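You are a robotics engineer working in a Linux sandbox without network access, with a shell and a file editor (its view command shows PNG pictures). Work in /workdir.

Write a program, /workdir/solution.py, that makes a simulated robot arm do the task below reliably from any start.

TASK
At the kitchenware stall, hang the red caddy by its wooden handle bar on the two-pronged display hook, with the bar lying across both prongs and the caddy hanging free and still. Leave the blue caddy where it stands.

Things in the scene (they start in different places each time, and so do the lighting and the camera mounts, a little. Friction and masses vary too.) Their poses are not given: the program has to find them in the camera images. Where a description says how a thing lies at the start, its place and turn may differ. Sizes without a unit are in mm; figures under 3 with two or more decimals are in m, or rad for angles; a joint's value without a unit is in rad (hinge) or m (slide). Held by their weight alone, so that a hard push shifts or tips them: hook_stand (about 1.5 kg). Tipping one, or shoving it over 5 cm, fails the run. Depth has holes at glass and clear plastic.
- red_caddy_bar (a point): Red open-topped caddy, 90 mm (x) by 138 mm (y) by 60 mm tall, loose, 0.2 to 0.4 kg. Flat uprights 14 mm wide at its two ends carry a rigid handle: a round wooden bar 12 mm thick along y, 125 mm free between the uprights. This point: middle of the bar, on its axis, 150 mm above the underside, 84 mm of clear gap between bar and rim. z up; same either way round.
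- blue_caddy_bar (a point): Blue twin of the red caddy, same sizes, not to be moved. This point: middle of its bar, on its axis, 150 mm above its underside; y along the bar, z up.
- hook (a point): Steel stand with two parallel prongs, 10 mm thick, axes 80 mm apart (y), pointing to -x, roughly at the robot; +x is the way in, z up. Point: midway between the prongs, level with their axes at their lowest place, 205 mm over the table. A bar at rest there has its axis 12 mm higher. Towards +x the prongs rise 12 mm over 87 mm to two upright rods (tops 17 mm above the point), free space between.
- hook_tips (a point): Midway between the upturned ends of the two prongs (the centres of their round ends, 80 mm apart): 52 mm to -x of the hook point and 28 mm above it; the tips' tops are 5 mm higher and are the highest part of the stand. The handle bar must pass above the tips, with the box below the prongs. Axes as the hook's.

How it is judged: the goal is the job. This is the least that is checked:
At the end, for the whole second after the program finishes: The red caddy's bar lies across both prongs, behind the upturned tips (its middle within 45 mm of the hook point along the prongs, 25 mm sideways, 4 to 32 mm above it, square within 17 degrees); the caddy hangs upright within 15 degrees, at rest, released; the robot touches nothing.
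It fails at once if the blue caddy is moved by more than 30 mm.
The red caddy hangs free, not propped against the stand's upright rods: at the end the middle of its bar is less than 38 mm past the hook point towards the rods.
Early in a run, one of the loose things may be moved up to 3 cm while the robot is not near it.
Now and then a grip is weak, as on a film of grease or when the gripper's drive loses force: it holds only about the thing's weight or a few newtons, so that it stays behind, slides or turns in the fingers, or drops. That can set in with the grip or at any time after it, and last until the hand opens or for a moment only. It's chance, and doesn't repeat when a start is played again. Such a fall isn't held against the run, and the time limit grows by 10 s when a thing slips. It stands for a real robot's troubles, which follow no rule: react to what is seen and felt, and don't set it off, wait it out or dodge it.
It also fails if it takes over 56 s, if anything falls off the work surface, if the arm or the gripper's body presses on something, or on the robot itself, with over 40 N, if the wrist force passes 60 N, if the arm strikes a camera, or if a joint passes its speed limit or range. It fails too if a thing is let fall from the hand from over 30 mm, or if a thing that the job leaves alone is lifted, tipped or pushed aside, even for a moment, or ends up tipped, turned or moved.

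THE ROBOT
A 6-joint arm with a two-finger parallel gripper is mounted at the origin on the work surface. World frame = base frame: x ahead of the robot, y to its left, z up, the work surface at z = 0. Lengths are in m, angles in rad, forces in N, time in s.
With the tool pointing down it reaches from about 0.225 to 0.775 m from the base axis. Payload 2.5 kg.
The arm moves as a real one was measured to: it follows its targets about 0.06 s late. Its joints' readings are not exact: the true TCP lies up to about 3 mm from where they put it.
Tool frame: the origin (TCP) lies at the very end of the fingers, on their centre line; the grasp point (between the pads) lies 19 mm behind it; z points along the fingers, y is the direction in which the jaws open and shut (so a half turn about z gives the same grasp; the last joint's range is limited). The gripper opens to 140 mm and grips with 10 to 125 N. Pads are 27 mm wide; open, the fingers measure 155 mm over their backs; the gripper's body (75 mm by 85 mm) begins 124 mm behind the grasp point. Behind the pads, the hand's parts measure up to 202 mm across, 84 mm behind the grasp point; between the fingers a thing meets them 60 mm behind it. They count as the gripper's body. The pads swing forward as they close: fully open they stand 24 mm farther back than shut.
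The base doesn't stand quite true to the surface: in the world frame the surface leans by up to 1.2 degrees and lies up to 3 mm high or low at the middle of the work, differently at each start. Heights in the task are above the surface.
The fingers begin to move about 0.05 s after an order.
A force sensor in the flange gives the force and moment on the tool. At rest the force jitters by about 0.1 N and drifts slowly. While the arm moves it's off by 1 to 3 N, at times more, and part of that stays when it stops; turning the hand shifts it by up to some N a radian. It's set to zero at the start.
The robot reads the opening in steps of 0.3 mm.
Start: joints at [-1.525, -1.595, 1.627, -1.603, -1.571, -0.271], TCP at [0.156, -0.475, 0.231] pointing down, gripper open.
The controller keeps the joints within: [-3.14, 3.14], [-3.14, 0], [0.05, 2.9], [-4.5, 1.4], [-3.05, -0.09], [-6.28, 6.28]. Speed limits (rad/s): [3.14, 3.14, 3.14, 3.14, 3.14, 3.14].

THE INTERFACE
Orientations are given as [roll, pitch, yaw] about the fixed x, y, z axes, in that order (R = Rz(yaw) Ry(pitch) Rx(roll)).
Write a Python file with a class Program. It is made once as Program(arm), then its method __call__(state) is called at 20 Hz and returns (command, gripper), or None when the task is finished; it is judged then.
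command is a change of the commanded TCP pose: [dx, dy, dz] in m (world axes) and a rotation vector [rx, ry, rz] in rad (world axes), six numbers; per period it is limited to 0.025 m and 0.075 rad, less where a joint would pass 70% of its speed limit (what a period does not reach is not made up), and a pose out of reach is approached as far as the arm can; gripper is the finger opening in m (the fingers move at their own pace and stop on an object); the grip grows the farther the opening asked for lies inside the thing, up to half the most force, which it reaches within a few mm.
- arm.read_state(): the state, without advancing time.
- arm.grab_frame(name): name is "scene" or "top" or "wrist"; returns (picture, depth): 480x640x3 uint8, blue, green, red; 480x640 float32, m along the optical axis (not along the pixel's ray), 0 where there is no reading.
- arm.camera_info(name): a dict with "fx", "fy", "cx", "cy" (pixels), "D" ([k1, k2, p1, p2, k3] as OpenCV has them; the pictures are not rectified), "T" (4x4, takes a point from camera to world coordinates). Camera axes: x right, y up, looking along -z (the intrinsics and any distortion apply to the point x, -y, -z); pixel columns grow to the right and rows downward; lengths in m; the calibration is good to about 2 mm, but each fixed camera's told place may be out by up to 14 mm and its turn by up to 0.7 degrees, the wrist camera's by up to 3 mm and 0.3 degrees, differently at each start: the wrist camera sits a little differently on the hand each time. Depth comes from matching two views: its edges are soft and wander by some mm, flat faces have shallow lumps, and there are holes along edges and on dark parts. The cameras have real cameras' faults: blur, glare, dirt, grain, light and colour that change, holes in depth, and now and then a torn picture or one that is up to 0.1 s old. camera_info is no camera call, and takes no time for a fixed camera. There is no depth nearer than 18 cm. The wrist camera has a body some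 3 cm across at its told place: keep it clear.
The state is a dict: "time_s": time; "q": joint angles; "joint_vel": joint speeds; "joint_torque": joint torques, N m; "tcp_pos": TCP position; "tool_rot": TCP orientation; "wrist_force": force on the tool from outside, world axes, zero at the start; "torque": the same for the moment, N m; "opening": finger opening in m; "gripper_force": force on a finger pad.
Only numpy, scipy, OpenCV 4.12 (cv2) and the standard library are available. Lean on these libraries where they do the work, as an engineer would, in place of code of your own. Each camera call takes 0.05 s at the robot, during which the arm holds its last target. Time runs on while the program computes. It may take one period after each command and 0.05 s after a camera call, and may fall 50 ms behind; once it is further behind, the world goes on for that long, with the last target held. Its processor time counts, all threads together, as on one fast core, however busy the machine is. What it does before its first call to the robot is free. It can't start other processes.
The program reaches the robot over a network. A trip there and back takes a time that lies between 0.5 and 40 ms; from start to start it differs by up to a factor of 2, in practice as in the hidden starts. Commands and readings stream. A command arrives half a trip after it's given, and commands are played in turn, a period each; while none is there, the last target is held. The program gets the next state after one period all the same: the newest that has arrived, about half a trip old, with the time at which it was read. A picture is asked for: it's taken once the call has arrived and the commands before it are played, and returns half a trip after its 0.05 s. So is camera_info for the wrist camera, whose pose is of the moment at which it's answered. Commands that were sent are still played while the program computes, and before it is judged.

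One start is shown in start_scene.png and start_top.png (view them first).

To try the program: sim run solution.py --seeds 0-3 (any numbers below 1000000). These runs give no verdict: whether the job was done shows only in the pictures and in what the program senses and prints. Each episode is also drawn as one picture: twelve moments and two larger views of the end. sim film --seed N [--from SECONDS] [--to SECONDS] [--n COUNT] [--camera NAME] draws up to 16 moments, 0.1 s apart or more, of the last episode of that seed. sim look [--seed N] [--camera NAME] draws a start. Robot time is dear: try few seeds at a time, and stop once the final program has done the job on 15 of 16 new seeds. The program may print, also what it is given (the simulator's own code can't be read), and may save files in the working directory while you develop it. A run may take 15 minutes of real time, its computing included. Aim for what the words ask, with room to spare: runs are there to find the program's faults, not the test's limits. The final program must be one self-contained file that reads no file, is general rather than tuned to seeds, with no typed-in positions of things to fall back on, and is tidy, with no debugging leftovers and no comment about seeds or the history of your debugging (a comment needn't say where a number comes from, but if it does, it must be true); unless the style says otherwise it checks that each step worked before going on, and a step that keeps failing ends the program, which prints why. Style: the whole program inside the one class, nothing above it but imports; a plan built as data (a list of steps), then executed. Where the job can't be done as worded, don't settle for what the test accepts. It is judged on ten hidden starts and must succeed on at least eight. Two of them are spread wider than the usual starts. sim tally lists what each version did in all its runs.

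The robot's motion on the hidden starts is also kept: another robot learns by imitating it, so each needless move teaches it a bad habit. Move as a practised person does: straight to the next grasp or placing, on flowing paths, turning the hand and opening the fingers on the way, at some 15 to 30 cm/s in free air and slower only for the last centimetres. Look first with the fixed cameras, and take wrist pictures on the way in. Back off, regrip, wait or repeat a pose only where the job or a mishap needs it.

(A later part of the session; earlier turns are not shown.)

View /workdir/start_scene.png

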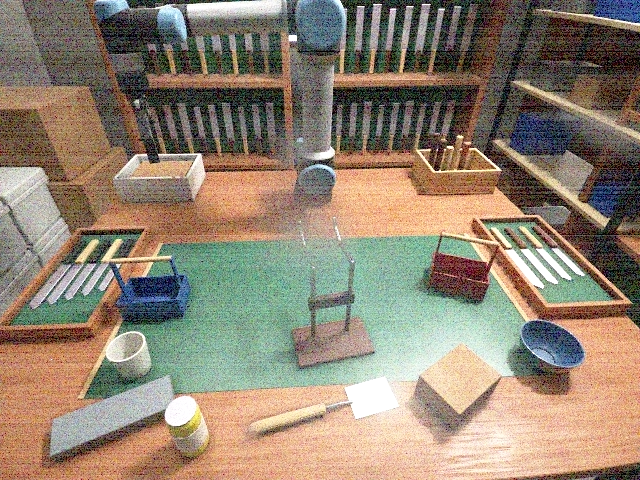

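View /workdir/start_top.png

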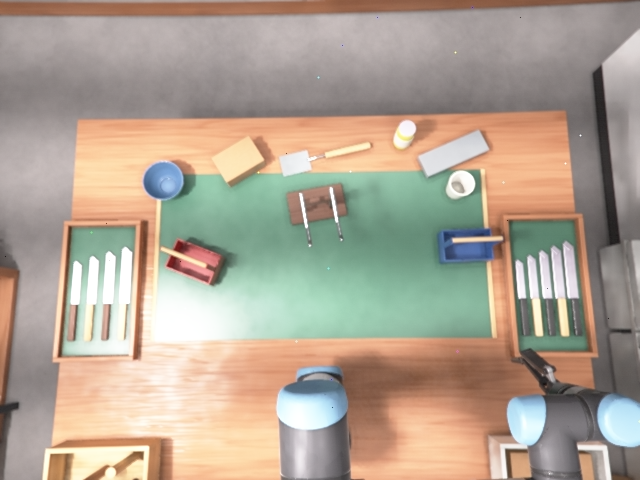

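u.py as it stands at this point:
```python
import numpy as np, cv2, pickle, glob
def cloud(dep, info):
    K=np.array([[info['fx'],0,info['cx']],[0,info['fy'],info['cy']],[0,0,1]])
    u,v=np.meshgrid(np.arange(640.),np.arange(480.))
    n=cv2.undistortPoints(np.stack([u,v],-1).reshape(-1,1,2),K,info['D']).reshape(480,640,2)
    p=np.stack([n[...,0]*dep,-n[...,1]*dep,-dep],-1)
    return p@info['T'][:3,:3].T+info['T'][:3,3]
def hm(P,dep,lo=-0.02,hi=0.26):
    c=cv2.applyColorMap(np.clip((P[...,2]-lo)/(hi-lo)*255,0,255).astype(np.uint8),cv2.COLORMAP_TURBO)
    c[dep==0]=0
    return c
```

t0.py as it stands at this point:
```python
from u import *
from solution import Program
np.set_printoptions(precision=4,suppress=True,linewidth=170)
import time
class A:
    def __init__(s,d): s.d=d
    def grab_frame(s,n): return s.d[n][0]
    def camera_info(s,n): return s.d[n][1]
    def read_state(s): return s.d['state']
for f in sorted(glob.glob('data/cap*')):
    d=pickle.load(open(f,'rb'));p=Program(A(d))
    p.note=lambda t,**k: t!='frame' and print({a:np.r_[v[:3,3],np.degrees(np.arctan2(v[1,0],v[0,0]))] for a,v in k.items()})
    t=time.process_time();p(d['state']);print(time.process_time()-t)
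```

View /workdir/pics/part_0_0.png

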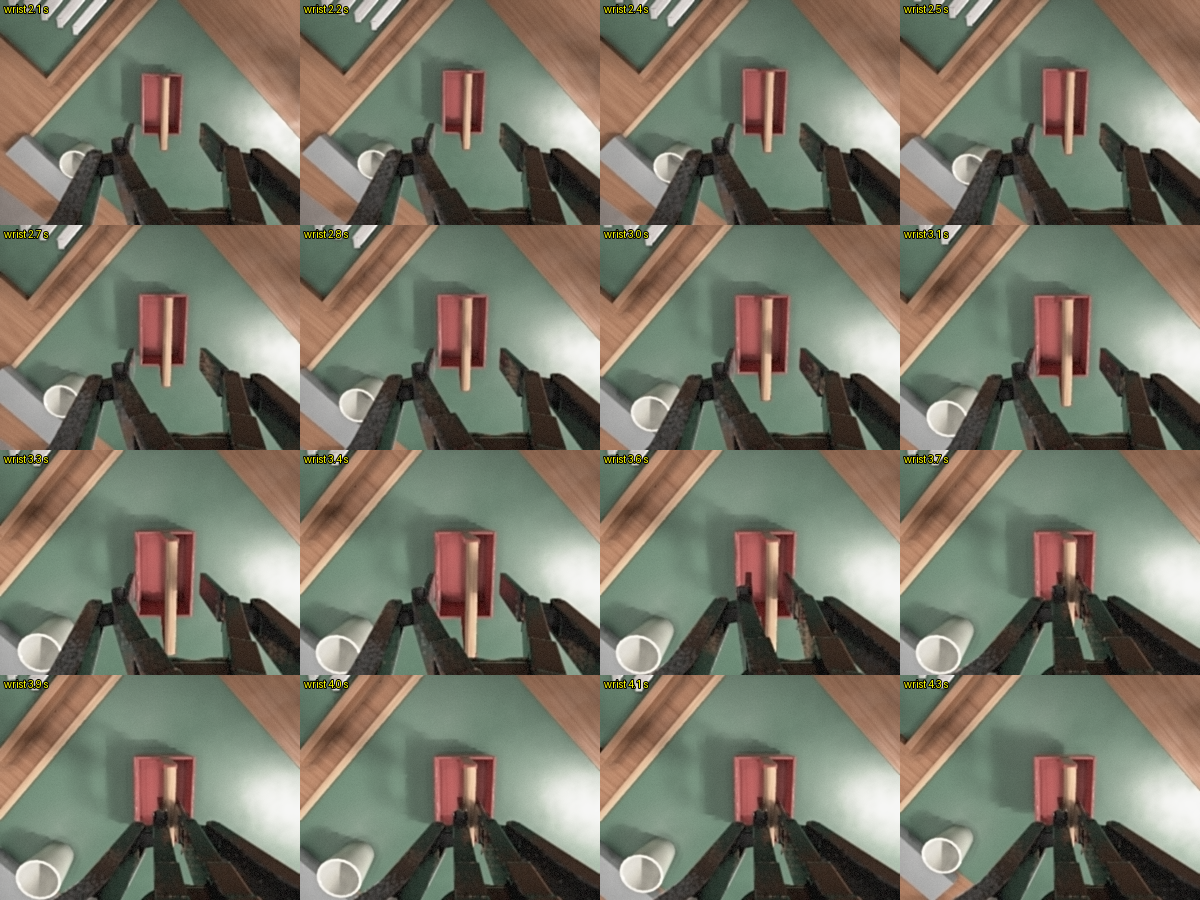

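```bash
cd /workdir; cp solution.py v0.py; cat > solution.py <<'E'
from collections import Counter
from itertools import product

import cv2
import numpy as np
from scipy.interpolate import BSpline
from scipy.optimize import least_squares
from scipy.spatial.transform import Rotation


class Program:
    """Hangs the red caddy by its bar on the two-pronged hook.

    The fixed cameras give rough poses; wrist pictures taken on the way refine them.
    Poses are 4x4 matrices in the world frame. The caddy's has its origin at the middle
    of the bar, the hook's at the hook point. Units are m, rad, s and N.
    """

    PERIOD = 0.05
    TIME_LIMIT = 56.0
    MAX_TRIES = 4

    # Speeds and forces
    FAST, NEAR, LOOKING, CREEP = 0.28, 0.14, 0.08, 0.008
    ACCELERATION, TURN_RATE = 0.6, 1.0
    BUMP_FORCE, TOUCH_FORCE, FIRM_GRIP = 16.0, 1.8, 25.0

    # The things: PRONG_LINE is the (x, z) of a prong's axis, from its tip to its rod's foot.
    BAR_HEIGHT, BAR_RADIUS = 0.150, 0.006
    HOOK_HEIGHT, PRONG_RADIUS, PRONG_OFFSET = 0.205, 0.005, 0.040
    PRONG_LINE = np.array([[-0.052, 0.028], [-0.038, 0.010], [0, 0], [0.087, 0.012], [0.087, -0.19]])

    # The bar's way on to the hook, in the hook's frame
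    ENTRY_X, PASS_HEIGHT, REST_HEIGHT = -0.14, 0.058, 0.0115

    # The hand
    GRASP_DEPTH, VIEW_HEIGHT = 0.024, 0.085
    WIDE, NARROW = 0.090, 0.045
    PICTURE_AGE = 0.06

    # Freedoms of a fit: indices into (x, y, z, roll, pitch, yaw)
    STANDING, FREE = [0, 1, 5], [0, 1, 2, 3, 4, 5]

    class Setback(Exception):
        """A step did not work; remedy is a key of Program.remedies."""

        def __init__(self, reason, remedy):
            super().__init__(reason)
            self.remedy = remedy

    def __init__(self, arm):
        self.arm = arm
        hang = [self._seat, self._release, self._check]
        fetch = [self._reach, self._grip, self._carry, self._enter, *hang]
        self.plan = [self._survey, *fetch]
        self.remedies = {
            "start over": self.plan,
            "find it": [self._search, *fetch],
            "regrip": [self._set_down, self._search, *fetch],
            "see where it fell": [self._release, self._check],
            "seat again": [self._unseat, *hang],
            "rehang": [self._reach_hanging, self._unseat, *hang],
        }
        self.rays = {}
        self.script = self._execute()

    def __call__(self, state):
        self.state = state
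        return next(self.script, None)

    def _execute(self):
        """Runs the plan; after a setback, the steps of its remedy replace those left."""
        self.command, self.velocity = self._hand(), np.zeros(3)
        self.opening, self.held = self.state["opening"], None
        self.mount = np.linalg.inv(self.command) @ self.arm.camera_info("wrist")["T"]
        steps, failures = list(self.plan), Counter()
        while steps:
            step = steps.pop(0)
            try:
                yield from step()
            except self.Setback as setback:
                name = step.__name__.strip("_")
                failures[name] += 1
                if failures[name] >= self.MAX_TRIES:
                    print(f"Giving up, step '{name}' keeps failing: {setback}.")
                    return
                print(f"{self.state['time_s']:.1f} s, {name}: {setback}; next: {setback.remedy}.")
                steps = list(self.remedies[setback.remedy])
        print("The red caddy hangs still on the hook.")

    # ------------------------------------------------------------------ steps

    def _survey(self):
        """Finds the table, the red caddy and the hook before moving."""
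        yield from self._hold(1)
        self.table = self._look_wrist()[2]
        if self.table is None:
            raise self.Setback("the table is not seen", "start over")
        scene, top = self._look_fixed("scene"), self._look_fixed("top")
        self.hook = self._find_hook(scene[0])
        self.caddy = self._find_red_caddy([scene, top])
        self.note("survey", caddy=self.caddy, hook=self.hook)
        if self.hook is None or self.caddy is None:
            raise self.Setback("the hook or the red caddy is not seen", "start over")

    def _reach(self):
        """Brings the open fingers down either side of the bar, looking on the way."""
        def turning(hand):
            onward = min(self._angle(hand, pose) for pose in self._grasps(self.hook))
            return self._angle(self.command, hand) + 0.8 * onward

        cramped = self._under_hook()
        self.opening = self.NARROW if cramped else self.WIDE
        start, view = self.command[:3, 3], self._at(self.caddy, z=self.VIEW_HEIGHT)
        distance = np.linalg.norm((view - start)[:2])
        above = self._at(self.caddy, z=self.VIEW_HEIGHT + min(0.065, 0.3 * distance))
        climb = np.r_[(0.75 * start + 0.25 * above)[:2], above[2]]
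        yield from self._glide([climb, above, view], min(self._grasps(self.caddy), key=turning),
                               self.FAST, end_speed=self.LOOKING)
        yield from self._see_standing_caddy()
        grasp = self._nearest(self._grasps(self.caddy))
        descent = [self._at(self.caddy, z=0.05), self._at(self.caddy, z=0.02), grasp[:3, 3]]
        yield from self._glide(descent, grasp, 0.04 if cramped else self.NEAR, turn_span=(0, 0.6))

        # The caddy may have been nudged since the last picture.
        yield from self._see_standing_caddy()
        grasp = self._nearest(self._grasps(self.caddy))
        along, across, _ = np.abs((np.linalg.inv(grasp) @ self.command)[:3, 3])
        if along > 0.007 or across > 0.004 or self._angle(grasp, self.command) > 0.07:
            yield from self._glide([grasp[:3, 3]], grasp, self.LOOKING)

    def _grip(self):
        """Closes on the bar and checks by the opening and the pad force that it is held."""
        self.opening = 0.0
        for _ in range(20):
            yield from self._hold(1)
            if self.state["gripper_force"] > self.FIRM_GRIP:
                break
        if self.state["gripper_force"] < self.FIRM_GRIP or not 0.005 < self.state["opening"] < 0.018:
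            raise self.Setback("the fingers have no firm hold of the bar", "find it")
        self.held = np.linalg.inv(self.command) @ self.caddy
        self.held[1, 3] = 0.0

    def _carry(self):
        """Lifts the caddy and carries it round the prongs to the front of the hook."""
        x, y, z = (np.linalg.inv(self.hook) @ self.caddy)[:3, 3]
        high = self.PASS_HEIGHT
        if self._under_hook():
            way = [(x, y, z + 0.025), (-0.19, y, z + 0.025), (-0.19, 0, high)]
            turn_span = (0.45, 0.9)
        else:
            way = [(x, y, z + 0.04), (x, y, high)]
            if x > -0.17:
                way.append((-0.17, 0.15 * np.sign(y), high))
            way.append((-0.20, 0, high))
            turn_span = (0.10 / (0.17 + np.hypot(x + 0.20, y)), 0.92)
        yield from self._move_bar([*way, (self.ENTRY_X, 0, high)], self.FAST, end_speed=self.LOOKING,
                                  turn_span=turn_span, watch=self._watch_grip)

    def _enter(self):
        """Passes the bar over the tips, with the box below the prongs."""
        self.table = yield from self._see_hook_and_load(0.05)
        along, _, depth = self.held[:3, 3]
        tilt = np.arccos(-self.held[2, 2])
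        if abs(along) > 0.014 or depth > -0.008 or tilt > 0.2:
            raise self.Setback("the caddy has shifted in the fingers", "regrip")
        x = (np.linalg.inv(self.hook) @ self.command @ self.held)[0, 3]
        high = self.PASS_HEIGHT
        way = [((x - 0.07) / 2, 0, high), (-0.07, 0, high), (-0.03, 0, high),
               (0, 0, high), (0, 0, self.REST_HEIGHT + 0.018)]
        yield from self._move_bar(way, self.NEAR, end_speed=0.04, turn_span=(0, 0.35),
                                  watch=self._watch_bar)

    def _seat(self):
        """Lowers the bar into the prongs' lowest place until they take the weight."""
        # This picture is taken going down, so it is trusted for all but the height.
        table = yield from self._see_hook_and_load(0.02)
        self.hook[:3, 3] += self.table[:3, 2] * ((self.table - table)[:3, 3] @ self.table[:3, 2])
        way = [(0, 0, self.REST_HEIGHT + 0.008), (0, 0, self.REST_HEIGHT + 0.004)]
        yield from self._move_bar(way, 0.04, end_speed=self.CREEP, watch=self._watch_bar)
        up, forces = self.hook[:3, 2], []
        for _ in range(int(0.012 / (self.CREEP * self.PERIOD))):
            forces.append(self.state["wrist_force"] @ up)
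            if forces[-1] - np.median(forces) > self.TOUCH_FORCE:
                self.note("touch", z=(np.linalg.inv(self.hook) @ self._hand() @ self.held)[2, 3], f=np.array(forces))
                return
            self._watch_bar()
            yield self._send(self._pose(self.command[:3, :3],
                                        self.command[:3, 3] - up * self.CREEP * self.PERIOD))
        raise self.Setback("the prongs are not felt", "seat again")

    def _release(self):
        """Opens the fingers and draws them straight up, clear of the bar and the tips."""
        yield from self._open()
        x, y, _ = (np.linalg.inv(self.hook) @ self.command)[:3, 3]
        yield from self._glide([self._at(self.hook, x, y, 0.065)], self.command, self.NEAR + 0.04)

    def _check(self):
        """Watches the caddy until it is seen to hang in the right place and still."""
        yield from self._hold(2)
        deadline = min(self.state["time_s"] + 8.0, self.TIME_LIMIT - 2.0)
        track, misses, caddy = [], 0, None
        while True:
            yield from self._hold(1)
            caddy = self._find_hanging_caddy(self._look_wrist()[0], caddy)
            if caddy is None:
                misses += 1
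                if misses > 3:
                    raise self.Setback("the caddy is not on the hook", "find it")
                continue
            self.caddy, misses = caddy, 0
            on_hook = np.linalg.inv(self.hook) @ caddy
            track.append(self._at(on_hook, z=-0.11)[0])
            self.note("hang", pose=on_hook, box=track[-1] * 1e3)
            still = len(track) >= 6 and np.ptp(track[-6:]) < 0.001
            if still or self.state["time_s"] > deadline:
                break
        x, y, z = on_hook[:3, 3]
        if abs(x) > 0.028 or abs(y) > 0.02 or z > 0.025 or abs(on_hook[1, 1]) < 0.98 or on_hook[2, 2] < 0.99:
            raise self.Setback("the caddy hangs askew", "rehang")
        if not still:
            raise self.Setback("the caddy keeps swinging", "rehang")

    # --------------------------------------------------- steps after a mishap

    def _search(self):
        """Opens the hand, rises to a viewing height and finds the caddy again."""
        yield from self._open()
        x, y, z = (np.linalg.inv(self.table) @ self.command)[:3, 3]
        view = self.BAR_HEIGHT + self.VIEW_HEIGHT
        if z < view:
            yield from self._glide([self._at(self.table, x, y, view)], self.command, self.NEAR)
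        self.opening = self.WIDE
        yield from self._hold(3)
        caddy = self._find_red_caddy([self._look_wrist()[:2], self._look_fixed("scene"),
                                      self._look_fixed("top")])
        self.note("search", caddy=caddy)
        if caddy is None:
            raise self.Setback("the red caddy is not seen standing upright", "find it")
        self.caddy = caddy

    def _set_down(self):
        """Stands the caddy on the table, clear of the hook, to take a new grip."""
        x, y, z = (np.linalg.inv(self.hook) @ self.command @ self.held)[:3, 3]
        if abs(y) < 0.15:
            x = min(x, -0.18)
        floor = self.BAR_HEIGHT - self.HOOK_HEIGHT
        caddy = self.command @ self.held
        level = self._pose(self._swing(caddy[:3, 2], self.table[:3, 2]) @ caddy[:3, :3], caddy[:3, 3])
        way = [(x, y, z), (x, y, min(z, floor + 0.025))]
        yield from self._move_bar(way, self.NEAR, end_speed=0.02, facing=level, watch=self._watch_table)
        up, forces = self.table[:3, 2], []
        for _ in range(32):
            forces.append(self.state["wrist_force"] @ up)
            if forces[-1] - np.median(forces) > self.TOUCH_FORCE or self._empty():
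                break
            yield self._send(self._pose(self.command[:3, :3], self.command[:3, 3] - up * 0.001))

    def _reach_hanging(self):
        """Takes hold of the bar again where it lies on the prongs."""
        along = self.caddy[:3, 1]
        off_centre = (self.hook - self.caddy)[:3, 3] @ along
        upright = self._swing(self.caddy[:3, 2], self.hook[:3, 2]) @ self.caddy[:3, :3]
        bar = self._pose(upright, self.caddy[:3, 3] + off_centre * along)
        grasp = self._nearest(self._grasps(bar))
        way = [self._at(bar, z=0.05), self._at(bar, z=0.025), grasp[:3, 3]]
        yield from self._glide(way, grasp, self.LOOKING, turn_span=(0, 0.5))
        yield from self._grip()

    def _unseat(self):
        """Raises the held bar a little off the prongs."""
        x, y, _ = (np.linalg.inv(self.hook) @ self.command @ self.held)[:3, 3]
        high = self.REST_HEIGHT + 0.022
        yield from self._move_bar([(x, y, high), (0, y, high)], self.LOOKING, turn_span=(0.3, 1),
                                  watch=self._watch_bar)

    # ----------------------------------------------------------------- feeling

    def _empty(self):
        return self.state["opening"] < 0.004

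    def _watch_grip(self):
        if self._empty():
            raise self.Setback("the bar has slipped out of the fingers", "find it")
        if self.state["gripper_force"] < self.FIRM_GRIP / 2:
            raise self.Setback("the grip has gone weak", "regrip")

    def _watch_bar(self):
        if self._empty():
            raise self.Setback("the bar has slipped out at the hook", "see where it fell")

    def _watch_table(self):
        if self._empty():
            raise self.Setback("the bar has slipped out of the fingers", "find it")

    def _under_hook(self):
        x, y, _ = (np.linalg.inv(self.hook) @ self.caddy)[:3, 3]
        return x > -0.16 and abs(y) < 0.15

    # ------------------------------------------------------------------ motion

    def _send(self, goal):
        """The command that takes the commanded pose to goal in one period."""
        shift = goal[:3, 3] - self.command[:3, 3]
        turn = Rotation.from_matrix(goal[:3, :3] @ self.command[:3, :3].T).as_rotvec()
        self.command, self.velocity = goal, shift / self.PERIOD
        return np.r_[shift, turn], self.opening

    def _hold(self, periods):
        """Keeps the commanded pose, braking first if the hand is moving briskly."""
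        while np.linalg.norm(self.velocity) > self.LOOKING + 0.02:
            ahead = self.command[:3, 3] + 0.7 * self.velocity * self.PERIOD
            yield self._send(self._pose(self.command[:3, :3], ahead))
        for _ in range(periods):
            yield self._send(self.command)

    def _open(self):
        self.opening, self.held = max(self.NARROW, self.opening), None
        for _ in range(20):
            yield from self._hold(1)
            if self.state["opening"] > 0.6 * self.NARROW:
                return
        raise self.Setback("the fingers do not open", "see where it fell")

    def _move_bar(self, way, speed, facing=None, **options):
        """Glides the held bar along points in the hook's frame, squaring it to the hook."""
        choices = self._both_ways(self.hook) if facing is None else [facing]
        hand = self._nearest([pose @ np.linalg.inv(self.held) for pose in choices])
        start = self.command[:3, :3] @ self.held[:3, 3]
        end = hand[:3, :3] @ self.held[:3, 3]
        offsets = np.linspace(start, end, 2)[np.minimum(np.arange(len(way)) + 1, 1)]
        if self._angle(hand, self.command) > 0.3:
            offsets[:2] = start
        yield from self._glide(self._apply(self.hook, np.array(way)) - offsets, hand, speed, **options)

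    def _glide(self, points, facing, speed, end_speed=0.0, turn_span=(0, 0.92), watch=None):
        """Follows a smooth path, backing off and raising a setback if the hand bumps."""
        trail, force = [self.command], self.state["wrist_force"]
        for pose in self._trajectory(points, facing, speed, end_speed, turn_span):
            yield self._send(pose)
            trail.append(pose)
            if watch:
                watch()
            if np.linalg.norm(self.state["wrist_force"] - force) > self.BUMP_FORCE:
                for earlier in trail[-2:-10:-1]:
                    yield self._send(earlier)
                raise self.Setback("the hand has bumped into something", self._remedy_for_bump())
            force = 0.95 * force + 0.05 * self.state["wrist_force"]

    def _remedy_for_bump(self):
        if self.held is None:
            return "find it"
        x, y, z = (np.linalg.inv(self.hook) @ self.command @ self.held)[:3, 3]
        return "seat again" if x > -0.045 and abs(y) < 0.04 and z > 0 else "regrip"

    def _trajectory(self, points, facing, speed, end_speed, turn_span):
        """Poses, a period apart, along a spline that rounds the corners of points.

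        The hand turns to facing within turn_span, given as shares of the path's length.
        """
        start, start_speed = self.command, np.linalg.norm(self.velocity)
        lead = [start[:3, 3] + 0.12 * self.velocity] if start_speed > 0.02 else []
        control = np.array([start[:3, 3], *lead, *points])
        degree = min(2, len(control) - 1)
        knots = np.r_[[0] * degree, np.linspace(0, 1, len(control) - degree + 1), [1] * degree]
        curve = BSpline(knots, control, degree)(np.linspace(0, 1, 600))
        arc = np.r_[0, np.cumsum(np.linalg.norm(np.diff(curve, axis=0), axis=1) + 1e-7)]
        s, ds = np.linspace(0, arc[-1], 200, retstep=True)
        path = np.column_stack([np.interp(s, arc, axis) for axis in curve.T])
        bend = np.linalg.norm(np.gradient(np.gradient(path, ds, axis=0), ds, axis=0), axis=1)

        turn = Rotation.from_matrix(facing[:3, :3] @ start[:3, :3].T).as_rotvec()
        rate = np.interp(s / s[-1], np.interp([0, 0.2, 0.8, 1], [0, 1], turn_span), [0, 1, 1, 0])
        turned = np.cumsum(rate) / rate.sum()

        v = np.minimum(speed, np.sqrt(self.ACCELERATION / (bend + 1e-6)))
        v = np.minimum(v, self.TURN_RATE / (np.linalg.norm(turn) * np.gradient(turned, ds) + 1e-6))
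        v[0], v[-1] = min(v[0], start_speed), min(v[-1], end_speed)
        gain = 2 * self.ACCELERATION * s
        squared = np.minimum.accumulate(v ** 2 - gain) + gain
        squared = np.minimum.accumulate((squared + gain)[::-1])[::-1] - gain
        v = np.sqrt(np.maximum(squared, 0))
        t = np.r_[0, np.cumsum(2 * ds / (v[1:] + v[:-1]))]
        for now in np.linspace(0, t[-1], int(np.ceil(t[-1] / self.PERIOD)) + 1)[1:]:
            rotation = Rotation.from_rotvec(turn * np.interp(now, t, turned)).as_matrix()
            yield self._pose(rotation @ start[:3, :3], [np.interp(now, t, axis) for axis in path.T])

    # ----------------------------------------------------------------- cameras

    def _cloud(self, name, picture, depth):
        """Points in the camera's frame at every second pixel, and which of them are red."""
        if name not in self.rays:
            info = self.arm.camera_info(name)
            matrix = np.array([[info["fx"], 0, info["cx"]], [0, info["fy"], info["cy"]], [0, 0, 1]])
            pixels = np.stack(np.meshgrid(np.arange(0.0, 640, 2), np.arange(0.0, 480, 2)), axis=-1)
            x, y = cv2.undistortPoints(pixels.reshape(-1, 1, 2), matrix, np.asarray(info["D"]))[:, 0].T
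            self.rays[name] = np.column_stack([x, -y, -np.ones_like(x)])
        self.note("frame", name=name, picture=picture, depth=depth)
        b, g, r = cv2.blur(picture, (3, 3))[::2, ::2].reshape(-1, 3).T.astype(np.float32) + 8
        red = (r > 1.3 * g) & (g - b < 0.25 * (r - g))
        depth = depth[::2, ::2].ravel()
        valid = depth > 0
        return self.rays[name][valid] * depth[valid, None], red[valid]

    def _look_wrist(self):
        """World points without the fingers, which of them are red, and the table among them."""
        before, time_before = self._hand(), self.state["time_s"]
        frame = self.arm.grab_frame("wrist")
        self.state = self.arm.read_state()
        after = self._hand()
        back = min(1.0, self.PICTURE_AGE / max(self.state["time_s"] - time_before, 1e-3))
        self.viewpoint = self._pose(after[:3, :3], after[:3, 3] + back * (before - after)[:3, 3])
        if np.linalg.norm((after - self.command)[:3, 3]) > 0.012 or self._angle(after, self.command) > 0.04:
            self.note("resync", d=(after - self.command)[:3, 3])
            self.command = after  # The controller has cut some command short.
        points, red = self._cloud("wrist", *frame)
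        points = self._apply(self.mount, points)
        keep = (np.abs(points[:, 0]) > 0.022) | (points[:, 2] > 0.004)
        points = self._apply(self.viewpoint, points[keep])
        return points, red[keep], self._fit_table(points)

    def _look_fixed(self, name):
        """World points and which are red, with the camera's tilt and height trued to the table."""
        camera = np.asarray(self.arm.camera_info(name)["T"])
        points, red = self._cloud(name, *self.arm.grab_frame(name))
        points = self._apply(camera, points)
        seen, up = self._fit_table(points), self.table[:3, 2]
        if seen is None:
            return points, red
        turn = self._swing(seen[:3, 2], up)
        fix = self._pose(turn, camera[:3, 3] - turn @ camera[:3, 3])
        fix[:3, 3] += up * (up @ (self.table - fix @ seen)[:3, 3])
        return self._apply(fix, points), red

    def _see_standing_caddy(self):
        """Refines the standing caddy's pose from the wrist camera."""
        for _ in range(3):
            points, _, table = self._look_wrist()
            if table is not None:
                p = self._apply(np.linalg.inv(table), points)
                prior = np.linalg.inv(table) @ self.caddy
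                p = p[(np.linalg.norm(p[:, :2] - prior[:2, 3], axis=1) < 0.13)
                      & (p[:, 2] > 0.02) & (p[:, 2] < 0.17)]
                base = self._planar(*prior[:2, 3], self.BAR_HEIGHT, np.arctan2(prior[1, 0], prior[0, 0]))
                shifts = np.arange(-0.048, 0.05, 0.012)
                guesses = base @ self._grid(x=shifts, y=shifts, yaw=np.arange(-0.3, 0.31, 0.15))
                pose, fitting = self._fit(self._caddy_distance, p, guesses, self.STANDING)
                on_bar = np.sum(fitting[:, 2] > -0.01)
                self.note("standing", pose=table @ pose, n=len(p), fit=len(fitting), bar=on_bar)
                if on_bar > 80 and len(fitting) - on_bar > 80:
                    self.table, self.caddy = table, table @ pose
                    return
            yield from self._hold(1)
        raise self.Setback("the caddy is not where it was seen", "find it")

    def _see_hook_and_load(self, doubt):
        """Refines the hook's pose and the caddy's in the hand; returns the table as seen."""
        for _ in range(3):
            points, _, table = self._look_wrist()
            self._watch_bar()
            if table is not None:
                caddy = self._find_held_caddy(points)
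                hook = None if caddy is None else self._track_hook(points, table, caddy, doubt)
                if hook is not None:
                    self.hook, self.held = hook, np.linalg.inv(self.viewpoint) @ caddy
                    self.note("hook", hook=hook, held=self.held, rel=np.linalg.inv(hook) @ caddy)
                    return table
            yield from self._hold(1)
        raise self.Setback("the hook or the held caddy is not seen", self._remedy_for_bump())

    # ------------------------------------------------------- finding the things

    def _fit_table(self, points):
        p = points[::5]
        p = p[(np.abs(p[:, 2]) < 0.05) & (p[:, 0] > 0.05) & (p[:, 0] < 0.85) & (np.abs(p[:, 1]) < 0.65)]
        if len(p) < 300:
            return None
        design = np.column_stack([p[:, :2], np.ones(len(p))])
        plane = np.array([0, 0, np.median(p[:, 2])])
        for band in (0.03, 0.015, 0.008, 0.005, 0.004, 0.003):
            near = np.abs(design @ plane - p[:, 2]) < band
            plane = np.linalg.lstsq(design[near], p[near, 2], rcond=None)[0]
        if np.hypot(*plane[:2]) > 0.05:
            return None
        return self._pose(Rotation.from_rotvec([plane[1], -plane[0], 0]).as_matrix(), [0, 0, plane[2]])

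    def _find_red_caddy(self, views):
        """The best fit of a standing caddy to the red points of any of the views."""
        best, best_share = None, 0.5
        for points, red in views:
            p = self._apply(np.linalg.inv(self.table), points)
            inside = (p[:, 0] > 0.15) & (p[:, 0] < 0.85) & (np.abs(p[:, 1]) < 0.62) & (p[:, 2] < 0.165)
            body = p[inside & red & (p[:, 2] > 0.02)]
            if len(body) < 20:
                continue
            centre = self._densest(body, 0.09)
            p = p[inside & (np.linalg.norm(p[:, :2] - centre, axis=1) < 0.11)
                  & ((p[:, 2] > 0.135) | (red & (p[:, 2] > -0.005)))]
            shifts = np.arange(-0.036, 0.04, 0.012)
            guesses = self._planar(*centre, self.BAR_HEIGHT, 0) @ self._grid(
                x=shifts, y=shifts, yaw=np.arange(0, np.pi, np.pi / 16))
            pose, fitting = self._fit(self._caddy_distance, p, guesses, self.STANDING, tolerance=0.006)
            self.note("red", pose=self.table @ pose, n=len(p), fit=len(fitting), high=np.sum(fitting[:, 2] > -0.06))
            if len(fitting) / len(p) > best_share and np.sum(fitting[:, 2] > -0.06) >= 8:
                best, best_share = self.table @ pose, len(fitting) / len(p)
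        return best

    def _find_hook(self, points):
        """The hook, from the points at the prongs' height in front of the robot."""
        p = self._apply(np.linalg.inv(self.table), points)
        p = p[(np.abs(p[:, 2] - self.HOOK_HEIGHT - 0.01) < 0.025)
              & (p[:, 0] > 0.3) & (p[:, 0] < 0.95) & (np.abs(p[:, 1]) < 0.45)]
        if len(p) < 30:
            return None
        centre = self._densest(p, 0.12)
        p = p[np.linalg.norm(p[:, :2] - centre, axis=1) < 0.13]
        guesses = (self._planar(*centre, self.HOOK_HEIGHT, 0) @ self._grid(yaw=np.arange(-1, 1.01, 0.125)))[:, None] \
            @ self._grid(x=np.arange(-0.06, 0.01, 0.015), y=np.arange(-0.03, 0.031, 0.01))
        pose, fitting = self._fit(self._hook_distance, p, guesses.reshape(-1, 4, 4), self.STANDING, tolerance=0.006)
        self.note("hookfit", n=len(p), fit=len(fitting))
        both_prongs = min(np.sum(fitting[:, 1] > 0), np.sum(fitting[:, 1] < 0)) >= 10
        return self.table @ pose if both_prongs and len(fitting) > 0.5 * len(p) else None

    def _track_hook(self, points, table, caddy, doubt):
        """The hook in a wrist picture, up to doubt from where it was last seen."""
        prior = np.linalg.inv(table) @ self.hook
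        base = table @ self._planar(*prior[:2, 3], self.HOOK_HEIGHT, np.arctan2(prior[1, 0], prior[0, 0]))
        p = self._apply(np.linalg.inv(base), points)
        near = ((np.abs(p[:, 0] - 0.02) < 0.08 + doubt) & (np.abs(p[:, 1]) < 0.05 + doubt)
                & (np.abs(p[:, 2] + 0.03) < 0.07))
        p = points[near]
        p = p[self._caddy_distance(self._apply(np.linalg.inv(caddy), p)) > 0.008]
        shifts = np.linspace(-doubt, doubt, 11 if doubt > 0.03 else 5)
        guesses = base @ self._grid(x=shifts, y=shifts, yaw=(-2 * doubt, 0, 2 * doubt))
        pose, fitting = self._fit(self._hook_distance, p, guesses, self.STANDING)
        self.note("track", n=len(p), fit=len(fitting))
        return pose if len(fitting) > max(150, 0.5 * len(p)) else None

    def _find_held_caddy(self, points):
        """The caddy in the fingers, which may have slid or turned since it was last seen."""
        prior = self.viewpoint @ self.held
        guesses = prior @ self._grid(y=np.arange(-0.024, 0.025, 0.008), z=np.arange(-0.024, 0.01, 0.008),
                                     pitch=np.arange(-0.4, 0.41, 0.1))
        return self._fit_airborne_caddy(points, prior, guesses)

    def _find_hanging_caddy(self, points, last):
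        """The caddy lying on the prongs, searched for unless it was just seen at last."""
        rest = self.hook @ self._planar(0, 0, self.REST_HEIGHT, 0)
        swing = np.arange(-0.3, 0.31, 0.06)
        if last is not None:
            return self._fit_airborne_caddy(points, last, last @ self._grid(pitch=swing))
        guesses = rest @ self._grid(x=np.arange(-0.04, 0.081, 0.01), y=(-0.012, 0, 0.012),
                                    z=(0, 0.008), pitch=swing[1::2], yaw=(-0.15, 0, 0.15))
        return self._fit_airborne_caddy(points, rest, guesses)

    def _fit_airborne_caddy(self, points, about, guesses):
        p = self._apply(np.linalg.inv(about), points)
        p = points[(np.abs(p[:, :2]) < 0.10).all(axis=1) & (p[:, 2] < 0.025) & (p[:, 2] > -0.175)]
        p = p[self._hook_distance(self._apply(np.linalg.inv(self.hook), p)) > 0.005]
        pose, fitting = self._fit(self._caddy_distance, p, guesses, self.FREE)
        on_bar = np.sum(fitting[:, 2] > -0.01)
        self.note("air", n=len(p), fit=len(fitting), bar=on_bar)
        return pose if on_bar > 60 and len(fitting) - on_bar > 200 and len(fitting) > 0.5 * len(p) else None

    def _fit(self, distance, points, guesses, freedoms, tolerance=0.003):
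        """Fits a shape to points from the best of guesses.

        Returns its pose and, in its frame, the points within tolerance of its surface.
        """
        if len(points) < 20:
            return guesses[0], np.zeros((0, 3))
        few = points[::len(points) // 100 + 1]
        local = (few - guesses[:, None, :3, 3]) @ guesses[:, :3, :3]
        misfit = np.minimum(np.abs(distance(local.reshape(-1, 3))), 0.012).reshape(len(guesses), -1)
        guess = guesses[misfit.sum(axis=1).argmin()]
        sample = self._apply(np.linalg.inv(guess), points[::len(points) // 900 + 1])

        def correction(values):
            motion = np.zeros(6)
            motion[freedoms] = values
            return self._pose(cv2.Rodrigues(10 * motion[3:])[0], motion[:3])

        values = np.zeros(len(freedoms))
        for scale in (1.5 * tolerance, 0.5 * tolerance):
            values = least_squares(lambda v: distance(self._apply(correction(v), sample)), values,
                                   loss="cauchy", f_scale=scale, x_scale=0.005, max_nfev=12, ftol=1e-4).x
        pose = guess @ np.linalg.inv(correction(values))
        local = self._apply(np.linalg.inv(pose), points)
        return pose, local[np.abs(distance(local)) < tolerance]

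    def _caddy_distance(self, p):
        """Distance from points in the caddy's frame to its walls, floor, uprights or bar."""
        x, y, z = np.abs(p[:, 0]), np.abs(p[:, 1]), p[:, 2] + self.BAR_HEIGHT
        outline = np.maximum(x - 0.043, y - 0.067)
        walls = np.sqrt(outline ** 2 + np.maximum(np.abs(z - 0.03) - 0.028, 0) ** 2) - 0.002
        floor = np.sqrt(np.maximum(outline, 0) ** 2 + (z - 0.002) ** 2) - 0.002
        upright = np.sqrt(np.maximum(x - 0.004, 0) ** 2 + (y - 0.0655) ** 2
                          + np.maximum(np.abs(z - 0.10) - 0.05, 0) ** 2) - 0.003
        bar = np.sqrt(x ** 2 + np.maximum(y - 0.063, 0) ** 2 + p[:, 2] ** 2) - self.BAR_RADIUS
        return np.minimum(np.minimum(walls, floor), np.minimum(upright, bar))

    def _hook_distance(self, p):
        """Distance from points in the hook's frame to its prongs, rods or cross piece."""
        x, y, z = p[:, 0], np.abs(p[:, 1]), p[:, 2]
        squared = np.inf
        for (x0, z0), (dx, dz) in zip(self.PRONG_LINE, np.diff(self.PRONG_LINE, axis=0)):
            share = np.clip(((x - x0) * dx + (z - z0) * dz) / (dx * dx + dz * dz), 0, 1)
            squared = np.minimum(squared, (x - x0 - share * dx) ** 2 + (z - z0 - share * dz) ** 2)
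        wire = np.sqrt(squared + (y - self.PRONG_OFFSET) ** 2) - self.PRONG_RADIUS
        cross = np.maximum(np.maximum(np.abs(x - 0.087) - 0.007, y - 0.05), np.abs(z + 0.085) - 0.015)
        return np.minimum(wire, cross)

    @staticmethod
    def _densest(points, radius):
        """The middle, in x and y, of the largest cluster of points."""
        xy = points[::len(points) // 300 + 1, :2]
        near = np.linalg.norm(xy[:, None] - xy, axis=2) < radius
        return xy[near[near.sum(axis=1).argmax()]].mean(axis=0)

    # ---------------------------------------------------------------- geometry

    def _hand(self):
        rotation = Rotation.from_euler("xyz", self.state["tool_rot"]).as_matrix()
        return self._pose(rotation, self.state["tcp_pos"])

    def _both_ways(self, pose):
        return [pose, pose @ self._planar(0, 0, 0, np.pi)]

    def _grasps(self, bar):
        """The two hand poses that point down with the jaws closing across the bar."""
        grasp = self._pose([[0, 1, 0], [1, 0, 0], [0, 0, -1]], [0, 0, -self.GRASP_DEPTH])
        return [pose @ grasp for pose in self._both_ways(bar)]

    def _nearest(self, hands):
        return min(hands, key=lambda hand: self._angle(self.command, hand))

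    @staticmethod
    def _grid(x=(0,), y=(0,), z=(0,), pitch=(0,), yaw=(0,)):
        """The poses for every combination of the given values."""
        values = np.array(list(product(x, y, z, pitch, yaw)), dtype=float)
        poses = np.tile(np.eye(4), (len(values), 1, 1))
        poses[:, :3, :3] = Rotation.from_euler("yz", values[:, 3:]).as_matrix()
        poses[:, :3, 3] = values[:, :3]
        return poses

    @staticmethod
    def _swing(a, b):
        """The least rotation that takes direction a to direction b."""
        return Rotation.align_vectors([b], [a])[0].as_matrix()

    @staticmethod
    def _angle(a, b):
        return Rotation.from_matrix(a[:3, :3].T @ b[:3, :3]).magnitude()

    @staticmethod
    def _pose(rotation, position):
        pose = np.eye(4)
        pose[:3, :3], pose[:3, 3] = rotation, position
        return pose

    @staticmethod
    def _planar(x, y, z, yaw):
        c, s = np.cos(yaw), np.sin(yaw)
        return np.array([[c, -s, 0, x], [s, c, 0, y], [0, 0, 1, z], [0, 0, 0, 1]])

    @staticmethod
    def _apply(pose, points):
        return points @ pose[:3, :3].T + pose[:3, 3]

    @staticmethod
    def _at(pose, x=0.0, y=0.0, z=0.0):
        return pose[:3, :3] @ [x, y, z] + pose[:3, 3]
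E
cat > devtail.py <<'E'

import pickle, time
np.set_printoptions(precision=1,suppress=True,linewidth=170)
_Base=Program
def s6(T): return np.r_[T[:3,3]*1e3,np.degrees(Rotation.from_matrix(T[:3,:3]).as_euler('xyz'))]
class Program(_Base):
    def __init__(s,arm):
        s.log=[];s.frames=[];s.notes=[]
        super().__init__(arm)
    def note(s,tag,**k):
        if tag=='frame':
            k['state']=s.state;k['view']=getattr(s,'viewpoint',None);s.frames.append(k);return
        s.notes.append((tag,s.state['time_s'],k))
        print(round(s.state['time_s'],2),tag,*['%s=%s'%(a,s6(v) if getattr(v,'shape',0)==(4,4) else np.round(v,4) if v is not None else v) for a,v in k.items()])
    def __call__(s,st):
        r=super().__call__(st)
        s.log.append((st,s.command.copy(),s.opening))
        if r is None:
            fn='/workdir/data/run_%d.pkl'%time.time_ns();print(fn)
            pickle.dump(dict(log=s.log,frames=s.frames,notes=s.notes,rays=s.rays,mount=s.mount),open(fn,'wb'))
        return r
E
cat solution.py devtail.py > dev.py
cat > t0.py <<'E'
from u import *
from dev import *
class A:
    def __init__(s,d): s.d=d
    def grab_frame(s,n): return s.d[n][0]
    def camera_info(s,n): return s.d[n][1]
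    def read_state(s): return s.d['state']
for f in sorted(glob.glob('data/cap*')):
    d=pickle.load(open(f,'rb'));p=Program(A(d))
    t=time.process_time();p(d['state']);p(d['state']);print(time.process_time()-t)
for f in sorted(glob.glob('data/run*'))[:2]:
    d=pickle.load(open(f,'rb'));w=[k for k in d['frames'] if k['name']=='wrist']
    a=A({});p=Program(a);p.rays=d['rays'];p.mount=d['mount'];p.caddy=d['notes'][0][2]['caddy'];p.hook=d['notes'][0][2]['hook'];last=None
    for i,k in enumerate(w):
        a.d={'wrist':((k['picture'],k['depth']),None),'state':k['state']};p.state=k['state'];p.command=p._hand();p.velocity=np.zeros(3);p.opening=0
        t=time.process_time()
        if i==1: list(p._see_standing_caddy());p.held=np.linalg.inv(p._nearest(p._grasps(p.caddy)))@p.caddy
        elif i in(2,3): list(p._see_hook_and_load(.05 if i==2 else .02))
        elif i>3:
            last=p._find_hanging_caddy(p._look_wrist()[0],last);o=np.linalg.inv(p.hook)@last;print(s6(o),'box %.2f'%(p._at(o,z=-.11)[0]*1e3))
        print('   cpu %.3f'%(time.process_time()-t)) if i<6 else 0
E
OMP_NUM_THREADS=1 python3 t0.py
```

```text
0.0 hookfit n=92 fit=84
0.0 red pose=[ 459.3 -322.2  151.1   -0.6   -0.2  134.1] n=463 fit=426 high=72
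0.0 red pose=[ 473.7 -321.8  151.2   -0.6   -0.2  133.7] n=335 fit=279 high=7
0.0 survey caddy=[ 459.3 -322.2  151.1   -0.6   -0.2  134.1] hook=[596.   48.4 210.3   0.6  -0.1 -14.1]
0.083477582
0.0 hookfit n=71 fit=67
0.0 red pose=[ 515.7 -405.9  143.1   -0.5   -0.   162.6] n=667 fit=621 high=81
0.0 red pose=[ 528.5 -415.2  143.1   -0.5   -0.   164.1] n=287 fit=238 high=5
0.0 survey caddy=[ 515.7 -405.9  143.1   -0.5   -0.   162.6] hook=[ 508.8 -127.4  200.6    0.5   -0.   -13.1]
0.07535523900000002
0.0 hookfit n=121 fit=118
0.0 red pose=[ 587.8 -311.   151.3    0.3    0.6   56.5] n=767 fit=726 high=90
0.0 red pose=[ 577.1 -317.3  151.5    0.3    0.6   58.5] n=275 fit=232 high=7
0.0 survey caddy=[ 587.8 -311.   151.3    0.3    0.6   56.5] hook=[642.6 -15.5 203.9  -0.5   0.5 -13.7]
0.07970101099999993
0.0 hookfit n=160 fit=148
0.0 red pose=[ 599.1 -409.4  149.4    0.9    0.2   94. ] n=703 fit=659 high=132
0.0 red pose=[ 588.8 -404.9  149.5    0.9    0.1   97.4] n=272 fit=242 high=5
0.0 survey caddy=[ 599.1 -409.4  149.4    0.9    0.2   94. ] hook=[698.9  85.5 200.8  -0.    0.9  14.9]
0.07947979999999999
0.0 hookfit n=120 fit=109
0.0 red pose=[ 601.7 -378.8  149.4   -0.9   -0.9   53.5] n=844 fit=800 high=110
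0.0 red pose=[ 601.4 -382.7  149.3   -0.9   -0.9   53. ] n=295 fit=241 high=6
0.0 survey caddy=[ 601.7 -378.8  149.4   -0.9   -0.9   53.5] hook=[635.7 -82.  206.2   0.2  -1.3   2.8]
0.08983571499999998
0.0 hookfit n=93 fit=88
0.0 red pose=[508.6 347.6 153.    0.1  -0.8  77.8] n=357 fit=322 high=59
0.0 red pose=[505.8 357.1 153.2   0.2  -0.7  73.1] n=199 fit=184 high=2
0.0 survey caddy=[508.6 347.6 153.    0.1  -0.8  77.8] hook=[577.9  28.  203.8   0.8   0.1  -7. ]
0.09279247599999996
0.0 hookfit n=80 fit=76
0.0 red pose=[505.  368.8 154.7   0.6  -0.4 119.3] n=428 fit=391 high=42
0.0 red pose=[490.8 376.1 154.8   0.6  -0.4 120.2] n=334 fit=289 high=8
0.0 survey caddy=[505.  368.8 154.7   0.6  -0.4 119.3] hook=[554.5   5.8 208.7  -0.    0.7  -5.1]
0.09021006399999998
0.0 hookfit n=151 fit=138
0.0 red pose=[ 527.6 -296.3  149.    -0.2   -0.9   75.7] n=773 fit=737 high=102
0.0 red pose=[ 519.  -306.6  148.8   -0.2   -0.9   76. ] n=296 fit=233 high=6
0.0 survey caddy=[ 527.6 -296.3  149.    -0.2   -0.9   75.7] hook=[672.   10.9 209.6   0.9  -0.3 -10.4]
0.08658085399999993
   cpu 0.000
2.36 standing pose=[ 464.8 -315.6  145.1   -0.4   -0.   134.8] n=1342 fit=1253 bar=637
   cpu 0.014
6.09 air n=2219 fit=1965 bar=431
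6.09 track n=2569 fit=2417
6.09 hook hook=[603.4  60.  210.8   0.5  -0.4 -16.2] held=[ -16.6    0.6  -26.2 -179.6    0.8   89.9] rel=[-127.     4.4   63.4    0.3   -1.2  179.4]
   cpu 0.029
7.33 air n=1934 fit=1692 bar=426
7.33 track n=1889 fit=1780
7.33 hook hook=[599.   59.2 207.4   0.5  -0.3 -16.1] held=[ -16.5    0.5  -26.1 -179.5    0.7   89.9] rel=[  3.6  18.4  35.    0.5  -0.7 180. ]
   cpu 0.021
12.02 air n=1723 fit=1429 bar=219
[ 1.  18.5 17.5  0.1 -1.3 -0.2] box 3.49
   cpu 0.027
12.15 air n=1695 fit=1527 bar=338
[ 4.6 14.5 15.1  2.4  0.5  0. ] box 3.53
   cpu 0.022
12.29 air n=1706 fit=1511 bar=355
[ 4.4 14.1 15.4  2.4  0.3  0.4] box 3.81
12.43 air n=1740 fit=1538 bar=349
[ 4.6 14.6 15.   2.4 -0.3  0.3] box 5.12
12.57 air n=1715 fit=1552 bar=336
[ 4.1 13.8 15.3  2.6 -0.6  0.5] box 5.13
12.7 air n=1727 fit=1542 bar=349
[ 5.3 14.9 15.1  2.3  0.3 -0.5] box 4.81
12.84 air n=1718 fit=1530 bar=351
[ 5.2 14.2 15.3  2.4  0.4 -0.7] box 4.46
12.97 air n=1690 fit=1504 bar=353
[ 4.5 14.7 14.8  2.1 -0.1  0.3] box 4.61
13.12 air n=1664 fit=1521 bar=337
[ 4.3 13.9 15.3  2.6 -0.2  0.4] box 4.73
13.25 air n=1728 fit=1531 bar=348
[ 4.5 13.8 15.2  2.6 -0.3  0.1] box 5.11
13.38 air n=1683 fit=1511 bar=353
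[ 4.9 14.2 15.   2.4 -0.1 -0. ] box 5.12
13.53 air n=1713 fit=1540 bar=365
[ 5.5 14.8 15.6  2.2  0.3 -0.6] box 5.02
   cpu 0.000
4.24 standing pose=[484.2 365.6 147.5   0.4  -0.2 118.7] n=1416 fit=1327 bar=645
   cpu 0.016
7.78 air n=2567 fit=2357 bar=689
7.78 track n=2656 fit=2503
7.78 hook hook=[564.6   3.6 210.7  -0.1   0.4  -4.2] held=[   1.4    0.3  -30.1 -180.    -0.2   90.2] rel=[-131.3    1.5   65.5   -0.1   -0.1  178.7]
   cpu 0.024
9.06 air n=2790 fit=2043 bar=689
9.06 track n=1805 fit=1675
9.06 hook hook=[551.3   5.6 207.9  -0.1   0.5  -4.3] held=[  1.3   0.5 -30.1 179.8  -0.5  89.9] rel=[  13.3   -2.3   38.6   -0.3    0.5 -179.8]
   cpu 0.022
14.05 air n=1971 fit=1681 bar=298
[ 9.4 -3.3 18.5 -0.1 -2.1  1.1] box 13.38
   cpu 0.022
14.18 air n=1945 fit=1785 bar=450
[13.9 -8.8 16.   2.7 -0.1  0.5] box 14.00
   cpu 0.021
14.32 air n=1987 fit=1816 bar=469
[13.8 -8.3 16.3  2.4 -0.4  1. ] box 14.46
14.45 air n=1989 fit=1828 bar=483
[13.7 -8.3 16.   2.3 -0.1  1.1] box 13.78
14.58 air n=1970 fit=1834 bar=478
[13.7 -8.9 16.1  2.6 -0.3  0.5] box 14.17
14.72 air n=1995 fit=1810 bar=463
[14.3 -7.8 15.6  2.1 -0.3  0.3] box 14.80
14.86 air n=1987 fit=1829 bar=460
[14.2 -7.8 15.6  2.1 -0.2  0.1] box 14.53
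14.99 air n=1978 fit=1856 bar=478
[14.  -8.  15.9  2.2 -0.3  0.1] box 14.52
15.12 air n=1996 fit=1814 bar=465
[14.5 -9.  16.1  2.6 -0.1 -0.4] box 14.72
15.26 air n=1969 fit=1813 bar=471
[14.  -8.1 15.7  2.2 -0.2  0.1] box 14.46
15.39 air n=2009 fit=1814 bar=462
[13.6 -7.9 15.9  2.3 -0.4  0.7] box 14.36
15.53 air n=1964 fit=1803 bar=460
[13.2 -8.6 16.1  2.7 -0.6  1.3] box 14.23
```

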